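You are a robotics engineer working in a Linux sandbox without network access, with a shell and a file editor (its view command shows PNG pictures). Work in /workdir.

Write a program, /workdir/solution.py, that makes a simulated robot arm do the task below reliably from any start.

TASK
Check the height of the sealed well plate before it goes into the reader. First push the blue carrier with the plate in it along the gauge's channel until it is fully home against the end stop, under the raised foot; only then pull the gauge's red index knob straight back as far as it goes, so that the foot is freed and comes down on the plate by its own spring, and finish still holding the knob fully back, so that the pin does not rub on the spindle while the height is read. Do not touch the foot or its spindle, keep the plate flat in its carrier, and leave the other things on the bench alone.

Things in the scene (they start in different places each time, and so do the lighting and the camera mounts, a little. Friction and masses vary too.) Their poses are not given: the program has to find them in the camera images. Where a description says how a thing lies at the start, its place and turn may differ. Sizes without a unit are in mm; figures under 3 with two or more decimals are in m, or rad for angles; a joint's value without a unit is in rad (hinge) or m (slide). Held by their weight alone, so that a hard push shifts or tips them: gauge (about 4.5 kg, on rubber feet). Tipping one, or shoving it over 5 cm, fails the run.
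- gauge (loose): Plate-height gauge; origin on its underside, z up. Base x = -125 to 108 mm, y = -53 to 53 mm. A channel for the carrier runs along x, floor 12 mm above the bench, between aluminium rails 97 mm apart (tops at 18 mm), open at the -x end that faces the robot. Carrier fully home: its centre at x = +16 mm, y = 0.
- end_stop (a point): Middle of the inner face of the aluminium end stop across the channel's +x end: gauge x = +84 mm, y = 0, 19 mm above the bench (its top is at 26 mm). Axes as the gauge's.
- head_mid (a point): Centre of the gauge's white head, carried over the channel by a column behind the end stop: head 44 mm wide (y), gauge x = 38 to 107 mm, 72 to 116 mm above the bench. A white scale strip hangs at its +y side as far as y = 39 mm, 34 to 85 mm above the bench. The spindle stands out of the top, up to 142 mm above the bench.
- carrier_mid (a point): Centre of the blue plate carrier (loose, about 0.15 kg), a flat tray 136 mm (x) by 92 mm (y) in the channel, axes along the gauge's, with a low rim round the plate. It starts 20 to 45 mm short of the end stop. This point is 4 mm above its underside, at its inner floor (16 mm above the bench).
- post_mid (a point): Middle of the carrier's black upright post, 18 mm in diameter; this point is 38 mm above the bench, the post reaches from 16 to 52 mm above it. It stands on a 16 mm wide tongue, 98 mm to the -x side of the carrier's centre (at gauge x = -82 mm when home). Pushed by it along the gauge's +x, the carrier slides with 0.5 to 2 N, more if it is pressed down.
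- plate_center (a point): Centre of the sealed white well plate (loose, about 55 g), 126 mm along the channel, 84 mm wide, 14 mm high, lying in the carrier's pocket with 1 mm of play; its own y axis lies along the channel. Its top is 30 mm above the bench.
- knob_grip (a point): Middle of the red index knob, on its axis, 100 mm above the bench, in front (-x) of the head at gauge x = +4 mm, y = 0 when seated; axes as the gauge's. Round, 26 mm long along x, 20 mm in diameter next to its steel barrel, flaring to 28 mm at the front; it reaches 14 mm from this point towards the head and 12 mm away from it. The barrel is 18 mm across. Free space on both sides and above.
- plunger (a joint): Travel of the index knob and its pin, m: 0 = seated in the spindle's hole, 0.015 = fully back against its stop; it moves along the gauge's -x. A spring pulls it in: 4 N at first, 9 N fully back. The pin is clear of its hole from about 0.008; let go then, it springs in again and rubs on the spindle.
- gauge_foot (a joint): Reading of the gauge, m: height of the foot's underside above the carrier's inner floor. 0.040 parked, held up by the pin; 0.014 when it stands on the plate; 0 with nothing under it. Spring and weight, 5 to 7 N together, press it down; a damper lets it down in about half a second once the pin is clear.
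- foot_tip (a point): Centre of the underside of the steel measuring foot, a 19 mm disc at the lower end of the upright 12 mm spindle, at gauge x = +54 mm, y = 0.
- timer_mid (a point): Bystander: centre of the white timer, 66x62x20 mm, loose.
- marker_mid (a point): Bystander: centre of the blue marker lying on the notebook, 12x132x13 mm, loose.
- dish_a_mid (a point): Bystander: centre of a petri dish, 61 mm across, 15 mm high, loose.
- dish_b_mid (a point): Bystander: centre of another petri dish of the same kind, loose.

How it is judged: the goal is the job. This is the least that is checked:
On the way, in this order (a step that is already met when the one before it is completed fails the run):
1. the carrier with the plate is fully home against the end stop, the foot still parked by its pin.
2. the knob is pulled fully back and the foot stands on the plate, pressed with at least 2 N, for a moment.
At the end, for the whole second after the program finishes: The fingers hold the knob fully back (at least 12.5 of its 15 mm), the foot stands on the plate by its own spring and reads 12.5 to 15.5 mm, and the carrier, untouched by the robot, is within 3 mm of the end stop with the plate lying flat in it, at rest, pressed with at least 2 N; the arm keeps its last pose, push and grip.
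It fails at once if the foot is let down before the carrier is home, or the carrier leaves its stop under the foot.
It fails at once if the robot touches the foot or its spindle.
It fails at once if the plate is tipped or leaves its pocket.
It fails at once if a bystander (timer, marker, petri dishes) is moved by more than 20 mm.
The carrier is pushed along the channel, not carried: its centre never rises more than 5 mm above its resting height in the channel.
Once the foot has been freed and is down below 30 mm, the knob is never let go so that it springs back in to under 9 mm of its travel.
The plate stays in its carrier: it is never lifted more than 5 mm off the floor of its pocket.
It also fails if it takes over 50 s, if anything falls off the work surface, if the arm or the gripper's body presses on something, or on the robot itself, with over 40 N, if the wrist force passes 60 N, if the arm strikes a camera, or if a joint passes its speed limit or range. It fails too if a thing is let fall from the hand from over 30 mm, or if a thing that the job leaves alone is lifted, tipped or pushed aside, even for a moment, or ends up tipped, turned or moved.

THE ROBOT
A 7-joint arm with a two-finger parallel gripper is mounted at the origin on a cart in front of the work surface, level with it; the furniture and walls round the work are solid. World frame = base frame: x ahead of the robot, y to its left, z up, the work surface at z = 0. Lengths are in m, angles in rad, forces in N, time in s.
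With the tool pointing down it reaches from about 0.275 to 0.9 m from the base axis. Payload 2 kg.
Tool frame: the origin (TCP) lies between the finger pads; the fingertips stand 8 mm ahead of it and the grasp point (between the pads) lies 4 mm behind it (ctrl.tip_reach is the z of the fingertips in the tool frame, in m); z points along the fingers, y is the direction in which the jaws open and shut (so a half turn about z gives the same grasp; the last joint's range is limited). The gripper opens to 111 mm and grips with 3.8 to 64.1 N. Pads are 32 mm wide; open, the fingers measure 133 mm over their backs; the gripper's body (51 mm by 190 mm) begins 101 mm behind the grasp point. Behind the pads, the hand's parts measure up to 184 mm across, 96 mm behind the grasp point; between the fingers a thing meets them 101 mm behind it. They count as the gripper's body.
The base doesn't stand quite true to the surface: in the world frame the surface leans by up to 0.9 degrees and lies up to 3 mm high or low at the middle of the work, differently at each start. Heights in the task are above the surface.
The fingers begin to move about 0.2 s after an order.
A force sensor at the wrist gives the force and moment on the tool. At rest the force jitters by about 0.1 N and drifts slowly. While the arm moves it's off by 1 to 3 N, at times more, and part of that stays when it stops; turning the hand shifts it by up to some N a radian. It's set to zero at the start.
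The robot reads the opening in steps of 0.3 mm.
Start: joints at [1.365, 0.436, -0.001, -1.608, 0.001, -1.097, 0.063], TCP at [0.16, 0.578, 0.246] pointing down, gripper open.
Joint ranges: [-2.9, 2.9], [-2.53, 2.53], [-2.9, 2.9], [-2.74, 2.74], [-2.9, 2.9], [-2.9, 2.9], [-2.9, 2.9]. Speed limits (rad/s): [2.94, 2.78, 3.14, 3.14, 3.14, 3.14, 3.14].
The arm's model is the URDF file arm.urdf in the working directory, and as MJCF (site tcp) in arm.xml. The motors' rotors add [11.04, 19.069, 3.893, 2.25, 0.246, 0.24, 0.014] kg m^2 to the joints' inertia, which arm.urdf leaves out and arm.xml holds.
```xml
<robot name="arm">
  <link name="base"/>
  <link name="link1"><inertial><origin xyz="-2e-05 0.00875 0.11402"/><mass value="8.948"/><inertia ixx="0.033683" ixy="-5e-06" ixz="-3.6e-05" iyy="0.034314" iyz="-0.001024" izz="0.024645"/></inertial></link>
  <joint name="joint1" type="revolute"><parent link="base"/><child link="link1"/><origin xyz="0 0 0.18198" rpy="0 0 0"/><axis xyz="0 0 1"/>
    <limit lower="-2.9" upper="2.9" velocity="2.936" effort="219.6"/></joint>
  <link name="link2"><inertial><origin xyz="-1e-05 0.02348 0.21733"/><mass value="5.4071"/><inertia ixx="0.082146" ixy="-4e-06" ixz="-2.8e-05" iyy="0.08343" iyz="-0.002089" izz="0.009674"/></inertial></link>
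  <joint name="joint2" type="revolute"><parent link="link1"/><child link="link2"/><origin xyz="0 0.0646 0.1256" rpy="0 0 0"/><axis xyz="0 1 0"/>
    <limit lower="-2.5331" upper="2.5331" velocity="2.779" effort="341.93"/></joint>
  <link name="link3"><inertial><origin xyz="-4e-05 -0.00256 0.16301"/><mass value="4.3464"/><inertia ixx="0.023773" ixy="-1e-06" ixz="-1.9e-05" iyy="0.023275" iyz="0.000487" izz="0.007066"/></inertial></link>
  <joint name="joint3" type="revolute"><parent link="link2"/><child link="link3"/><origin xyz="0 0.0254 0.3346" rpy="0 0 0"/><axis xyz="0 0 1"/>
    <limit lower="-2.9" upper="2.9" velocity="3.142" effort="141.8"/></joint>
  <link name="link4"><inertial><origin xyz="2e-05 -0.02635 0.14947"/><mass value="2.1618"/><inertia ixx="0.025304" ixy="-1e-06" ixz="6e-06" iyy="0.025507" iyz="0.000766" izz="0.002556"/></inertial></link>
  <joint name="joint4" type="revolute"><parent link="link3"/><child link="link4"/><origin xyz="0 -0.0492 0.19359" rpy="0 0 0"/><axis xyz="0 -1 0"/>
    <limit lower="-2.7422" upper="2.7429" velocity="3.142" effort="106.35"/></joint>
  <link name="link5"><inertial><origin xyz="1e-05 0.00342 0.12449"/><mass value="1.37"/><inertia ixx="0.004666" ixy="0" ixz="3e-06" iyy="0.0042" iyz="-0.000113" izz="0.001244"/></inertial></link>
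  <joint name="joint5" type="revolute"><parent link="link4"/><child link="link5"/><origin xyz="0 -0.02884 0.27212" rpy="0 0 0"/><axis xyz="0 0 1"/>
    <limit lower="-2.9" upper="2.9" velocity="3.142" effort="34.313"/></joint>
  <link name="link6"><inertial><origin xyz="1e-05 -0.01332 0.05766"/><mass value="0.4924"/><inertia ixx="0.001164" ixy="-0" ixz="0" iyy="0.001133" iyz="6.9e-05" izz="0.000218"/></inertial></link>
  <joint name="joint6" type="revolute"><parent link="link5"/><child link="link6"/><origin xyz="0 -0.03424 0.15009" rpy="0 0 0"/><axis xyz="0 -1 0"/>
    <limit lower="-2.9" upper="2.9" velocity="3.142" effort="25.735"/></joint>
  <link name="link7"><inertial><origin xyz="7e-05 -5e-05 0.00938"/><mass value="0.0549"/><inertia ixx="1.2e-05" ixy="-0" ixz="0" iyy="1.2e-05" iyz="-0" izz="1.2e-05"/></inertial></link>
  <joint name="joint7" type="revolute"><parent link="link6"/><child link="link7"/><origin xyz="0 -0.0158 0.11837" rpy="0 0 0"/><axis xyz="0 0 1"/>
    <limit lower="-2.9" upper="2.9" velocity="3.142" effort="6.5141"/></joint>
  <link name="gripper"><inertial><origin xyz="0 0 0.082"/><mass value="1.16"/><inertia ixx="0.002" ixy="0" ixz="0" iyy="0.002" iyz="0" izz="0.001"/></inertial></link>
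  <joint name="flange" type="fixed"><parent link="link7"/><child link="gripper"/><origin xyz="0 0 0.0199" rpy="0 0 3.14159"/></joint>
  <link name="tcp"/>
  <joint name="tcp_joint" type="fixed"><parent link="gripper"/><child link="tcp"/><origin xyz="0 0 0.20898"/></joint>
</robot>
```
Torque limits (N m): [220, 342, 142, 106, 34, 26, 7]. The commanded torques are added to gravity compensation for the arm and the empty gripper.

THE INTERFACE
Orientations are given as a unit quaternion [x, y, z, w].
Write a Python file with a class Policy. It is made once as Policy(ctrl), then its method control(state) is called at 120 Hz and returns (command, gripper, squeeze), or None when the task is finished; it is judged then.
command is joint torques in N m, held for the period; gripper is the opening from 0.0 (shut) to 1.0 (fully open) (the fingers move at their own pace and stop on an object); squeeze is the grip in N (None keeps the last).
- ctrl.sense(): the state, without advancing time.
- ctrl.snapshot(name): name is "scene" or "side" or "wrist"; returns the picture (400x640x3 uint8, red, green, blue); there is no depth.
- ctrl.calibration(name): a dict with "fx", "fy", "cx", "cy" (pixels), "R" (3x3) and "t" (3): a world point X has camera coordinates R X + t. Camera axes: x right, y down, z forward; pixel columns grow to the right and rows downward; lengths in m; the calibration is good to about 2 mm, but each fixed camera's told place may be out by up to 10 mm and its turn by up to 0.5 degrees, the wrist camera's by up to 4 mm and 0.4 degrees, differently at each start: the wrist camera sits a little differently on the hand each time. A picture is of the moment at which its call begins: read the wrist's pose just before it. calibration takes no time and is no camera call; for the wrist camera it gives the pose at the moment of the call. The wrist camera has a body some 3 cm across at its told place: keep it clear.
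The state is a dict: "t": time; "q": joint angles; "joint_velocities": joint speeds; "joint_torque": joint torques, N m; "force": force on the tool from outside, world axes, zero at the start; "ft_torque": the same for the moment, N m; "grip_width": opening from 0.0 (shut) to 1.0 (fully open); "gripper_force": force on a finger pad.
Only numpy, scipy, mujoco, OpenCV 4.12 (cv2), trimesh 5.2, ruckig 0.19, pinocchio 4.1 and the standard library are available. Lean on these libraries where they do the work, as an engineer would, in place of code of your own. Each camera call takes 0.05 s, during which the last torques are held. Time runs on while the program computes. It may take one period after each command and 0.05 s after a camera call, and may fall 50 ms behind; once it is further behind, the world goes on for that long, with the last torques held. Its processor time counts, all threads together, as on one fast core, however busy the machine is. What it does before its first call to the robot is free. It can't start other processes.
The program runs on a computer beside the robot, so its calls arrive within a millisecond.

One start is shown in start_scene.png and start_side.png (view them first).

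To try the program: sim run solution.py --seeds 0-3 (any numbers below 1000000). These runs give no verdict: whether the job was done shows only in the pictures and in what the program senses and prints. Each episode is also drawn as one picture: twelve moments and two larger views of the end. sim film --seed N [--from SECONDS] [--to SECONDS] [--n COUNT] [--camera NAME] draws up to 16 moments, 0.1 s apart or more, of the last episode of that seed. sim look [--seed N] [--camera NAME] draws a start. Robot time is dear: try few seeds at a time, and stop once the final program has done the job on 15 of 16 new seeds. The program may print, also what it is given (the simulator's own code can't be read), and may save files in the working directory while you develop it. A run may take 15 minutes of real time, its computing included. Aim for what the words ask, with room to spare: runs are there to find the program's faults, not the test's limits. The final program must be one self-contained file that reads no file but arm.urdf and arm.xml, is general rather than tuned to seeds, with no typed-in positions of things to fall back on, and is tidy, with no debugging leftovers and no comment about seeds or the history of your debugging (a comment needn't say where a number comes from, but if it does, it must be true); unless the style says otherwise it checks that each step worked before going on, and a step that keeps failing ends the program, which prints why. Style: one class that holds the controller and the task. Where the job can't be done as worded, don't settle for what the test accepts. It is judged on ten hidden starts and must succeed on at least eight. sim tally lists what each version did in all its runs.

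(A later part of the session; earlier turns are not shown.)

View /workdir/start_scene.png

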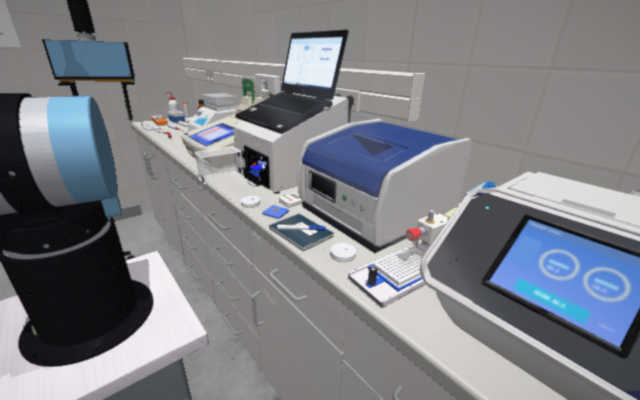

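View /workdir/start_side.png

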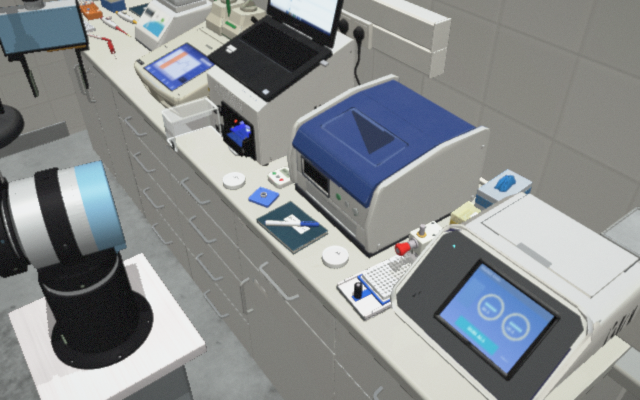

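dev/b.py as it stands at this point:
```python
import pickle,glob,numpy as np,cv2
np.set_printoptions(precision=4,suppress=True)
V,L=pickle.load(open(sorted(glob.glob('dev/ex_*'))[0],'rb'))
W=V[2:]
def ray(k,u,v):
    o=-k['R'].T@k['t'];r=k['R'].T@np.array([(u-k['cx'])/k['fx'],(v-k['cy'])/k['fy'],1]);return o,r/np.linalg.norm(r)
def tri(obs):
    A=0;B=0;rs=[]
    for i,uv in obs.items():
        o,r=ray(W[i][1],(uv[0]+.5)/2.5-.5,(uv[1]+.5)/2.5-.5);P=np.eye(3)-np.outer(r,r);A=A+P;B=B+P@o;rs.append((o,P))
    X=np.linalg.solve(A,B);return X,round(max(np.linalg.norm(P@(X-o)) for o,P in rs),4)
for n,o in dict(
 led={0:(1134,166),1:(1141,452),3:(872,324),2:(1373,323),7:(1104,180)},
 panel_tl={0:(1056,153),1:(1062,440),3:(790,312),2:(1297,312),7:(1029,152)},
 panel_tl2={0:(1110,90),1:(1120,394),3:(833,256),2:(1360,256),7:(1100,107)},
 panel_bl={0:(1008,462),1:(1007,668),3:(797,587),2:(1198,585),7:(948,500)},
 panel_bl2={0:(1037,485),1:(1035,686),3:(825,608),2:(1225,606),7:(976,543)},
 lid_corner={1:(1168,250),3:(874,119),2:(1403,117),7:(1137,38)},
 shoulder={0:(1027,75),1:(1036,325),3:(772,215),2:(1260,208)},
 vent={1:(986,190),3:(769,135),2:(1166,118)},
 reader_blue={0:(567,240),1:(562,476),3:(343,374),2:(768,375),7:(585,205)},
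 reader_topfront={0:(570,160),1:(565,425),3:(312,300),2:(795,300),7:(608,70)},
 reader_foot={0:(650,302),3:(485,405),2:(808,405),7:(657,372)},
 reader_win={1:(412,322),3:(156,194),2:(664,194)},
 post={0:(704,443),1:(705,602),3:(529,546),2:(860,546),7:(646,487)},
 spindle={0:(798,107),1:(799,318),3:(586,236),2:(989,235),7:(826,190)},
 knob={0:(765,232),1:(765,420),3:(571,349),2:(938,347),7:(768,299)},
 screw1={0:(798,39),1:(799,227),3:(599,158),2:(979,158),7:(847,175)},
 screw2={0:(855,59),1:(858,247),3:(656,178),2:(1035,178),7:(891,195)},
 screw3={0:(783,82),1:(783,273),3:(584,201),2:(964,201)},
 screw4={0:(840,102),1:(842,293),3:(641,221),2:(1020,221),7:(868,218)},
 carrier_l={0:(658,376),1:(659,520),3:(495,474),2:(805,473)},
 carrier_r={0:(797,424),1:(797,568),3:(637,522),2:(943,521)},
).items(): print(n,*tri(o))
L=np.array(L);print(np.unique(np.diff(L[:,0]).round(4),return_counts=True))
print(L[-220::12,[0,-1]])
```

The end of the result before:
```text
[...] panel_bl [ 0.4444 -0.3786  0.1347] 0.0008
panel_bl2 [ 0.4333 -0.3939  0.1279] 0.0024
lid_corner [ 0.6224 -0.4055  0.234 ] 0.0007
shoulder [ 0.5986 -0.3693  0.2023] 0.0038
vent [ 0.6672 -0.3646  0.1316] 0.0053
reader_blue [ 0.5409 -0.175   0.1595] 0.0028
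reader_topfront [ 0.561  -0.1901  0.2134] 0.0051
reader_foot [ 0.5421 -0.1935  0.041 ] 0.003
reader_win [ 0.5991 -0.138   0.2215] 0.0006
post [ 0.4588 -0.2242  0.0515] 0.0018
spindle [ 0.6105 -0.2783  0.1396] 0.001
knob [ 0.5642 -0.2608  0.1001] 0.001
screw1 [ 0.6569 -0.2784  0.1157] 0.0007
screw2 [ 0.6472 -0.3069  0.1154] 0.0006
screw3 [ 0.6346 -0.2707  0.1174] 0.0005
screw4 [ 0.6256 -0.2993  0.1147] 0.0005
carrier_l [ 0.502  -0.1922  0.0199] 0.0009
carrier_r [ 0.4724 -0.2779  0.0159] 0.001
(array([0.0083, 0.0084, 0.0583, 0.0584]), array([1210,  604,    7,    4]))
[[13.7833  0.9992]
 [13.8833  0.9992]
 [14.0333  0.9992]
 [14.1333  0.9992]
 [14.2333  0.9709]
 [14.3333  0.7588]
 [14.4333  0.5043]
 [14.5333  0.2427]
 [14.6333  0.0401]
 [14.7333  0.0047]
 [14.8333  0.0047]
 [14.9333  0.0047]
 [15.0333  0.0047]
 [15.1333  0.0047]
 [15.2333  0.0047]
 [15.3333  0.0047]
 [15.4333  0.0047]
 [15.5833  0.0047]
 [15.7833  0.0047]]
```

```bash
cd /workdir; mkdir -p dev/looks; time (for s in $(seq 0 59); do f=$(sim look --seed $s --camera side | awk '{print $2}'); mv $f dev/looks/side_$s.png; done); cat > dev/c.py <<'E'
exec(open('dev/b.py').read().split('for n,o in dict')[0])
k=V[1][1];ref=cv2.imread('dev/looks/side_0.png');K=np.array([[k['fx'],0,k['cx']],[0,k['fy'],k['cy']],[0,0,1]])
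P=np.array([[.5521,-.4059,.2166],[.4444,-.3786,.1347],[.6224,-.4055,.234],[.5409,-.175,.1595],[.561,-.19,.2134],[.545,-.195,.01],[.5991,-.138,.2215],[.87,-.21,.235],[.77,-.40,.228],[.54,.09,.01],[.54,.12,.17],[.46,-.6,.14],[.55,-.6,.21],[.39,-.12,-.07],[.39,.1,-.07]])
def pr(X,R,t): x=(X@R.T+t)@K.T;return x[:,:2]/x[:,2:]
uv=pr(P,k['R'],k['t']);g=cv2.cvtColor(ref,cv2.COLOR_BGR2GRAY)
out=[]
for s in range(60):
    im=cv2.imread(f'dev/looks/side_{s}.png');h=cv2.cvtColor(im,cv2.COLOR_BGR2GRAY);Q=[];U=[]
    for X,(u,v) in zip(P,uv):
        a,b=int(round(u)),int(round(v));r=12;S=45
        x0,y0=max(0,a-S),max(0,b-S)
        m=cv2.matchTemplate(h[y0:b+S,x0:a+S],g[b-r:b+r+1,a-r:a+r+1],cv2.TM_CCOEFF_NORMED);_,mx,_,l=cv2.minMaxLoc(m)
        if mx>.7:Q.append(X);U.append((x0+l[0]+r+u-a,y0+l[1]+r+v-b))
    ok,rv,tv,inl=cv2.solvePnPRansac(np.array(Q),np.array(U),K,None,cv2.Rodrigues(k['R'])[0],k['t'].copy().reshape(3,1),True,reprojectionError=2)
    kk=dict(k,R=cv2.Rodrigues(rv)[0],t=tv.ravel())
    def bp(u,v,z):o,r=ray(kk,u,v);return o+r*(z-o[2])/r[2]
    f=im.astype(int);red=(f[...,2]>1.8*f[...,1])&(f[...,2]>90);red[:200]=0;red[:,:350]=0
    ys,xs=np.nonzero(red);kn=bp(xs.mean(),ys.mean(),.1) if len(xs) else np.full(3,np.nan)
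    c=pr(np.array([[.46,-.28,.035]]),kk['R'],kk['t'])[0].astype(int)
    dark=(f.max(2)<55).astype('uint8');n,lab,st,ce=cv2.connectedComponentsWithStats(dark)
    cand=[i for i in range(1,n) if 40<st[i,4]<200 and st[i,2]<14 and 10<st[i,3]<24 and np.hypot(*(ce[i]-c))<45]
    po=bp(*ce[cand[0]],.034) if cand else np.full(3,np.nan)
    dd=kn-po;out.append([s,*kn[:2],*po[:2],np.degrees(np.arctan2(dd[1],dd[0])),np.hypot(*dd[:2]),len(xs),len(inl)])
out=np.array(out);np.set_printoptions(precision=3,linewidth=150);print(out);print(np.nanmin(out,0),np.nanmax(out,0),sep='\n');np.save('dev/poses.npy',out)
E
python dev/c.py
```

```text
[[  0.      0.559  -0.262   0.451  -0.228 -17.508   0.114 128.     15.   ]
 [  1.      0.565  -0.304   0.437  -0.321   7.608   0.129  67.     13.   ]
 [  2.      0.558  -0.259   0.443  -0.226 -15.56    0.12  125.     14.   ]
 [  3.      0.561  -0.257   0.428  -0.248  -3.946   0.133 130.     14.   ]
 [  4.      0.585  -0.267     nan     nan     nan     nan 118.     12.   ]
 [  5.      0.552  -0.244   0.422  -0.216 -11.834   0.133 130.     13.   ]
 [  6.      0.565  -0.278   0.455  -0.261  -8.75    0.111 120.     14.   ]
 [  7.      0.555  -0.282     nan     nan     nan     nan 113.     15.   ]
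 [  8.      0.545  -0.262     nan     nan     nan     nan 120.     13.   ]
 [  9.      0.558  -0.283     nan     nan     nan     nan 105.     14.   ]
 [ 10.      0.563  -0.285     nan     nan     nan     nan 122.     14.   ]
 [ 11.      0.564  -0.253     nan     nan     nan     nan  95.     14.   ]
 [ 12.      0.58   -0.255   0.458  -0.224 -13.889   0.126 120.     13.   ]
 [ 13.      0.592  -0.241   0.462  -0.214 -12.108   0.133 128.     14.   ]
 [ 14.      0.549  -0.305   0.43   -0.313   3.782   0.119 113.     13.   ]
 [ 15.      0.56   -0.265   0.446  -0.228 -17.722   0.12  128.     13.   ]
 [ 16.      0.555  -0.248   0.438  -0.228  -9.913   0.119 121.     13.   ]
 [ 17.      0.556  -0.252   0.428  -0.231  -9.383   0.13  132.     14.   ]
 [ 18.      0.575  -0.26    0.469  -0.229 -16.207   0.11  127.     13.   ]
 [ 19.      0.572  -0.265   0.452  -0.227 -17.268   0.126 129.     15.   ]
 [ 20.      0.567  -0.282   0.449  -0.279  -1.275   0.117 126.     10.   ]
 [ 21.      0.565  -0.259   0.45   -0.226 -16.168   0.12  131.     14.   ]
 [ 22.      0.561  -0.299     nan     nan     nan     nan  74.     15.   ]
 [ 23.      0.568  -0.272   0.455  -0.24  -16.167   0.118 127.     14.   ]
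 [ 24.      0.552  -0.276   0.431  -0.264  -5.756   0.122 121.     13.   ]
 [ 25.      0.558  -0.261   0.423  -0.24   -8.86    0.136 118.     14.   ]
 [ 26.      0.584  -0.248   0.468  -0.247  -0.17    0.116 123.     13.   ]
 [ 27.      0.568  -0.251   0.458  -0.231 -10.417   0.112 128.     13.   ]
 [ 28.      0.557  -0.281   0.431  -0.239 -18.426   0.133 124.     15.   ]
 [ 29.      0.551  -0.267     nan     nan     nan     nan 124.     12.   ]
 [ 30.      0.57   -0.247   0.455  -0.238  -4.553   0.115 116.     12.   ]
 [ 31.      0.578  -0.283   0.459  -0.269  -6.759   0.119 127.     15.   ]
 [ 32.      0.568  -0.283     nan     nan     nan     nan 117.     13.   ]
 [ 33.      0.57   -0.25      nan     nan     nan     nan 101.     12.   ]
 [ 34.      0.559  -0.3       nan     nan     nan     nan 119.     13.   ]
 [ 35.      0.547  -0.291   0.414  -0.304   5.21    0.134 125.     14.   ]
 [ 36.      0.576  -0.253     nan     nan     nan     nan 120.     14.   ]
 [ 37.      0.562  -0.254     nan     nan     nan     nan 119.     15.   ]
 [ 38.      0.552  -0.267   0.439  -0.264  -1.455   0.112 127.     15.   ]
 [ 39.      0.557  -0.266     nan     nan     nan     nan 114.     13.   ]
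 [ 40.      0.555  -0.268   0.429  -0.242 -11.931   0.128 124.     15.   ]
 [ 41.      0.576  -0.279     nan     nan     nan     nan  84.     15.   ]
 [ 42.      0.569  -0.27    0.434  -0.268  -1.101   0.135 121.     15.   ]
 [ 43.      0.554  -0.283   0.433  -0.288   2.585   0.121 127.     15.   ]
 [ 44.      0.576  -0.277     nan     nan     nan     nan 107.     14.   ]
 [ 45.      0.565  -0.28    0.442  -0.284   1.853   0.123 123.     14.   ]
 [ 46.      0.553  -0.266     nan     nan     nan     nan 115.     14.   ]
 [ 47.      0.552  -0.28    0.446  -0.25  -16.253   0.11  127.     14.   ]
 [ 48.      0.558  -0.29    0.438  -0.287  -1.367   0.12  129.     14.   ]
 [ 49.      0.577  -0.272     nan     nan     nan     nan 106.     13.   ]
 [ 50.      0.555  -0.28    0.421  -0.276  -1.743   0.134 125.     13.   ]
 [ 51.      0.599  -0.252   0.487  -0.226 -12.813   0.115 122.     13.   ]
 [ 52.      0.567  -0.276   0.454  -0.236 -19.472   0.119 134.     12.   ]
 [ 53.      0.566  -0.276   0.433  -0.287   4.794   0.133 125.     13.   ]
 [ 54.      0.551  -0.252   0.418  -0.243  -4.074   0.133 127.     14.   ]
 [ 55.      0.57   -0.253     nan     nan     nan     nan 120.     13.   ]
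 [ 56.      0.582  -0.259   0.46   -0.257  -0.742   0.121 130.     14.   ]
 [ 57.      0.558  -0.278   0.435  -0.256  -9.999   0.125 116.     15.   ]
 [ 58.      0.565  -0.252   0.455  -0.226 -13.724   0.113 125.     13.   ]
 [ 59.      0.565  -0.257   0.435  -0.237  -8.772   0.131 125.     13.   ]]
[  0.      0.545  -0.305   0.414  -0.321 -19.472   0.11   67.     10.   ]
[ 59.      0.599  -0.241   0.487  -0.214   7.608   0.136 134.     15.   ]

real	1m44.584s
user	0m1.884s
sys	0m0.501s
```

```bash
cd /workdir; cat > dev/clear.py <<'E'
import numpy as np
from scipy.spatial import ConvexHull
from scipy.spatial.transform import Rotation as Rot
np.set_printoptions(precision=3,suppress=True,linewidth=170)
def prism(xz,y0,y1): return ConvexHull([(x,y,z) for x,z in xz for y in(y0,y1)]).equations
inst=prism([(.47,0),(.422,.11),(.422,.135),(.565,.237),(.85,.237),(.85,0)],-.7,-.362)
instbox=prism([(.422,0),(.422,.237),(.85,.237),(.85,0)],-.7,-.362)
reader=prism([(.533,0),(.533,.16),(.557,.22),(.7,.25),(.9,.25),(.9,0)],-.2,.12)
readerbox=prism([(.533,0),(.533,.25),(.9,.25),(.9,0)],-.2,.12)
bench=prism([(.40,-.1),(.40,.03),(.9,.03),(.9,-.1)],-1,1)
def box(a,b,n=(3,20,8)):
    return np.stack(np.meshgrid(*[np.linspace(a[i],b[i],n[i]) for i in range(3)]),-1).reshape(-1,3)
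H=np.vstack([box((-.0255,-.095,-.185),(.0255,.095,-.103)),box((-.016,-.07,-.105),(.016,.07,-.098),(3,10,2)),box((.055,-.03,-.21),(.091,.006,-.172),(3,3,3)),box((-.04,-.04,-.33),(.04,.04,-.185),(3,3,5))])
def dist(P,E): return (P@E[:,:3].T+E[:,3]).max(1).min()
poses=np.load('dev/poses.npy');poses=poses[~np.isnan(poses[:,5])][:,[1,2,5]]
poses=np.vstack([poses,[[.585,-.305,5],[.57,-.31,10],[.575,-.295,-8],[.6,-.24,-15],[.6,-.27,-18],[.6,-.28,0],[.6,-.24,0]]])
def knob(b,th,p):
    y=np.radians(p[2]);ax=np.array([np.cos(y),np.sin(y),0]);b,th=np.radians([b,th])
    z=np.array([np.cos(b)*np.sin(th),np.sin(b)*np.sin(th),-np.cos(th)]);j=np.cross(z,ax);j/=np.linalg.norm(j)
    R=np.c_[np.cross(j,z),j,z];return H@R.T+np.r_[p[:2],.1]-.006*ax+.002*z
if __name__=='__main__':
  for th in(35,40,45,50,55,60,65):
    for b in(-20,-25,-30,-35,-40):
        print(th,b,np.min([[dist(knob(b,th,p),E) for E in(inst,instbox,reader,readerbox,bench)] for p in poses],0))
E
python dev/clear.py
```

```text
35 -20 [-0.005 -0.025 -0.034 -0.052  0.109]
35 -25 [-0.002 -0.02  -0.04  -0.054  0.106]
35 -30 [ 0.001 -0.014 -0.045 -0.056  0.104]
35 -35 [ 0.003 -0.008 -0.05  -0.059  0.101]
35 -40 [ 0.009 -0.003 -0.055 -0.062  0.1  ]
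40 -20 [-0.002 -0.022 -0.033 -0.044  0.098]
40 -25 [ 0.002 -0.015 -0.038 -0.046  0.094]
40 -30 [ 0.005 -0.009 -0.044 -0.05   0.091]
40 -35 [ 0.01  -0.002 -0.049 -0.054  0.089]
40 -40 [ 0.012  0.004 -0.055 -0.058  0.087]
45 -20 [-0.001 -0.019 -0.028 -0.041  0.085]
45 -25 [ 0.003 -0.011 -0.034 -0.044  0.081]
45 -30 [ 0.01  -0.003 -0.04  -0.047  0.078]
45 -35 [ 0.013  0.004 -0.046 -0.05   0.076]
45 -40 [ 0.016  0.012 -0.053 -0.054  0.074]
50 -20 [ 0.    -0.015 -0.024 -0.034  0.072]
50 -25 [ 0.006 -0.006 -0.03  -0.037  0.068]
50 -30 [ 0.012  0.003 -0.037 -0.04   0.065]
50 -35 [ 0.015  0.011 -0.044 -0.044  0.063]
50 -40 [ 0.023  0.019 -0.048 -0.048  0.062]
55 -20 [ 0.001 -0.01  -0.02  -0.027  0.058]
55 -25 [ 0.01  -0.    -0.028 -0.03   0.054]
55 -30 [ 0.014  0.009 -0.034 -0.034  0.052]
55 -35 [ 0.022  0.019 -0.038 -0.038  0.05 ]
55 -40 [ 0.028  0.027 -0.042 -0.042  0.049]
60 -20 [ 0.004 -0.005 -0.017 -0.021  0.044]
60 -25 [ 0.012  0.006 -0.025 -0.025  0.041]
60 -30 [ 0.019  0.016 -0.028 -0.028  0.039]
60 -35 [ 0.028  0.027 -0.032 -0.032  0.037]
60 -40 [ 0.036  0.036 -0.037 -0.037  0.036]
65 -20 [ 0.006  0.001 -0.015 -0.015  0.03 ]
65 -25 [ 0.015  0.013 -0.019 -0.019  0.027]
65 -30 [ 0.026  0.024 -0.023 -0.023  0.025]
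65 -35 [ 0.035  0.035 -0.027 -0.027  0.024]
65 -40 [ 0.045  0.045 -0.031 -0.031  0.024]
```

```bash
cd /workdir; cat > dev/clear2.py <<'E'
import sys;sys.path.insert(0,'dev')
from clear import *
B=np.arange(10,-55,-2.5)
for th in(45,55,60,65,70,75):
    C=np.array([[[dist(knob(b,th,p),E) for E in(instbox,readerbox,bench)] for b in B] for p in poses])
    c=C.min(2);best=c.argmax(1)
    print(th,'adaptive worst',c.max(1).min().round(3),'median',np.median(c.max(1)).round(3),'fixed real',c[:-7].min(0).max().round(3),B[c[:-7].min(0).argmax()],'fixed all',c.min(0).max().round(3))
    if th==60:
        for p,b,cc in zip(poses,best,C):print(p,B[b],cc[b])
E
python dev/clear2.py
```

```text
45 adaptive worst -0.022 median 0.009 fixed real -0.029 -10.0 fixed all -0.033
55 adaptive worst -0.012 median 0.022 fixed real -0.018 -17.5 fixed all -0.024
60 adaptive worst -0.005 median 0.027 fixed real -0.011 -17.5 fixed all -0.018
[  0.559  -0.262 -17.508] -12.5 [0.024 0.025 0.085]
[ 0.565 -0.304  7.608] -35.0 [0.031 0.03  0.038]
[  0.558  -0.259 -15.56 ] -15.0 [0.032 0.028 0.097]
[ 0.561 -0.257 -3.946] -20.0 [0.042 0.039 0.06 ]
[  0.552  -0.244 -11.834] -12.5 [0.043 0.04  0.097]
[ 0.565 -0.278 -8.75 ] -22.5 [0.025 0.027 0.064]
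[  0.58   -0.255 -13.889] -2.5 [0.015 0.013 0.069]
[  0.592  -0.241 -12.108] 5.0 [0.013 0.005 0.059]
[ 0.549 -0.305  3.782] -40.0 [0.038 0.034 0.037]
[  0.56   -0.265 -17.722] -15.0 [0.026 0.023 0.091]
[ 0.555 -0.248 -9.913] -12.5 [0.04  0.04  0.091]
[ 0.556 -0.252 -9.383] -15.0 [0.04  0.039 0.083]
[  0.575  -0.26  -16.207] -5.0 [0.015 0.015 0.07 ]
[  0.572  -0.265 -17.268] -10.0 [0.017 0.014 0.079]
[ 0.567 -0.282 -1.275] -27.5 [0.034 0.032 0.047]
[  0.565  -0.259 -16.168] -10.0 [0.023 0.022 0.082]
[  0.568  -0.272 -16.167] -15.0 [0.018 0.016 0.095]
[ 0.552 -0.276 -5.756] -30.0 [0.043 0.038 0.049]
[ 0.558 -0.261 -8.86 ] -20.0 [0.038 0.035 0.07 ]
[ 0.584 -0.248 -0.17 ] -7.5 [0.028 0.029 0.079]
[  0.568  -0.251 -10.417] -10.0 [0.031 0.027 0.097]
[  0.557  -0.281 -18.426] -20.0 [0.02  0.021 0.094]
[ 0.57  -0.247 -4.553] -10.0 [0.035 0.035 0.083]
[ 0.578 -0.283 -6.759] -22.5 [0.021 0.017 0.061]
[ 0.547 -0.291  5.21 ] -35.0 [0.043 0.044 0.038]
[ 0.552 -0.267 -1.455] -27.5 [0.048 0.047 0.047]
[  0.555  -0.268 -11.931] -20.0 [0.032 0.034 0.077]
[ 0.569 -0.27  -1.101] -22.5 [0.034 0.034 0.052]
[ 0.554 -0.283  2.585] -32.5 [0.045 0.041 0.041]
[ 0.565 -0.28   1.853] -27.5 [0.037 0.036 0.044]
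[  0.552  -0.28  -16.253] -22.5 [0.027 0.028 0.081]
[ 0.558 -0.29  -1.367] -32.5 [0.036 0.036 0.043]
[ 0.555 -0.28  -1.743] -30.0 [0.041 0.041 0.045]
[  0.599  -0.252 -12.813] 7.5 [-0.002 -0.004  0.054]
[  0.567  -0.276 -19.472] -15.0 [0.015 0.014 0.086]
[ 0.566 -0.276  4.794] -25.0 [0.037 0.036 0.044]
[ 0.551 -0.252 -4.074] -22.5 [0.051 0.048 0.057]
[ 0.582 -0.259 -0.742] -15.0 [0.03  0.027 0.064]
[ 0.558 -0.278 -9.999] -25.0 [0.03  0.029 0.062]
[  0.565  -0.252 -13.724] -10.0 [0.029 0.026 0.088]
[ 0.565 -0.257 -8.772] -12.5 [0.031 0.032 0.088]
[ 0.585 -0.305  5.   ] -30.0 [0.019 0.016 0.041]
[ 0.57 -0.31 10.  ] -35.0 [0.027 0.025 0.037]
[ 0.575 -0.295 -8.   ] -27.5 [0.019 0.014 0.055]
[  0.6   -0.24 -15.  ] 10.0 [ 0.006 -0.005  0.048]
[  0.6   -0.27 -18.  ] 0.0 [0.    0.    0.057]
[ 0.6  -0.28  0.  ] -15.0 [0.009 0.01  0.062]
[ 0.6  -0.24  0.  ] 0.0 [0.027 0.014 0.098]
65 adaptive worst 0.003 median 0.031 fixed real -0.006 -17.5 fixed all -0.012
70 adaptive worst 0.008 median 0.028 fixed real -0.001 -17.5 fixed all -0.006
75 adaptive worst 0.004 median 0.026 fixed real 0.004 -17.5 fixed all -0.002
```

```bash
cd /workdir; cat > dev/ov.py <<'E'
exec(open('dev/b.py').read().split('for n,o in dict')[0])
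def pr(k,X):
    x=np.array(X)@k['R'].T+k['t'];return np.c_[k['fx']*x[:,0]/x[:,2]+k['cx'],k['fy']*x[:,1]/x[:,2]+k['cy']]
inst=[(.47,0),(.422,.11),(.422,.135),(.565,.237),(.8,.237),(.8,0)];reader=[(.533,0),(.533,.16),(.557,.22),(.7,.25),(.87,.25),(.87,0)]
ims=[]
for i in (1,2,3,5,7,9):
    k=W[i][1];im=cv2.resize(W[i][2][:,:,::-1],None,fx=1.5,fy=1.5,interpolation=cv2.INTER_CUBIC)
    for prof,y in((inst,-.362),(reader,-.2)):
        cv2.polylines(im,[((pr(k,[(x,y,z) for x,z in prof])+.5)*1.5).astype(np.int32)],True,(0,0,255),1)
    ims.append(im)
cv2.imwrite('dev/m.png',np.vstack([np.hstack(ims[i*2:i*2+2]) for i in range(3)]))
E
python dev/ov.py
cat > dev/clear3.py <<'E'
import sys;sys.path.insert(0,'dev')
from clear import *
P=np.load('dev/poses.npy');P=P[~np.isnan(P[:,5])]
def push(side,lean,pitch,p,x):
    G=Rot.from_euler('z',p[2],degrees=True).as_matrix()
    R=G@(Rot.from_euler('x',-lean,degrees=True)*Rot.from_euler('y',-pitch,degrees=True)*Rot.from_euler('z',90*side,degrees=True)).as_matrix()@np.diag([1,-1,-1])
    return H@R.T+np.r_[p[:2],.04]+G@[x,0,0]
Ls=np.arange(-25,30,5)
for side in(1,-1):
  for pitch in(10,20,25,30):
    C=np.array([[min(dist(push(side,l,pitch,p,x),E) for E in(instbox,readerbox) for x in(-.17,-.105)) for l in Ls] for p in poses])
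    print(side,pitch,C.max(1).min().round(3),np.median(C.max(1)).round(3),C.min(0))
E
python dev/clear3.py
```

View /workdir/dev/m.png

```text
1 10 0.027 0.039 [-0.057 -0.046 -0.037 -0.025 -0.019 -0.011 -0.017 -0.029 -0.038 -0.051 -0.055]
1 20 0.031 0.043 [-0.055 -0.046 -0.035 -0.025 -0.014 -0.009 -0.015 -0.023 -0.03  -0.035 -0.038]
1 25 0.031 0.045 [-0.056 -0.046 -0.037 -0.024 -0.013 -0.01  -0.012 -0.019 -0.022 -0.025 -0.029]
1 30 0.03 0.048 [-0.056 -0.048 -0.035 -0.025 -0.013 -0.002 -0.005 -0.008 -0.011 -0.018 -0.021]
-1 10 0.014 0.022 [-0.073 -0.064 -0.052 -0.044 -0.034 -0.029 -0.021 -0.029 -0.038 -0.051 -0.055]
-1 20 0.013 0.026 [-0.055 -0.046 -0.042 -0.038 -0.034 -0.025 -0.019 -0.023 -0.03  -0.035 -0.038]
-1 25 0.014 0.032 [-0.056 -0.046 -0.037 -0.027 -0.023 -0.021 -0.02  -0.019 -0.022 -0.025 -0.029]
-1 30 0.012 0.042 [-0.056 -0.048 -0.035 -0.025 -0.013 -0.009 -0.005 -0.008 -0.011 -0.018 -0.021]
```

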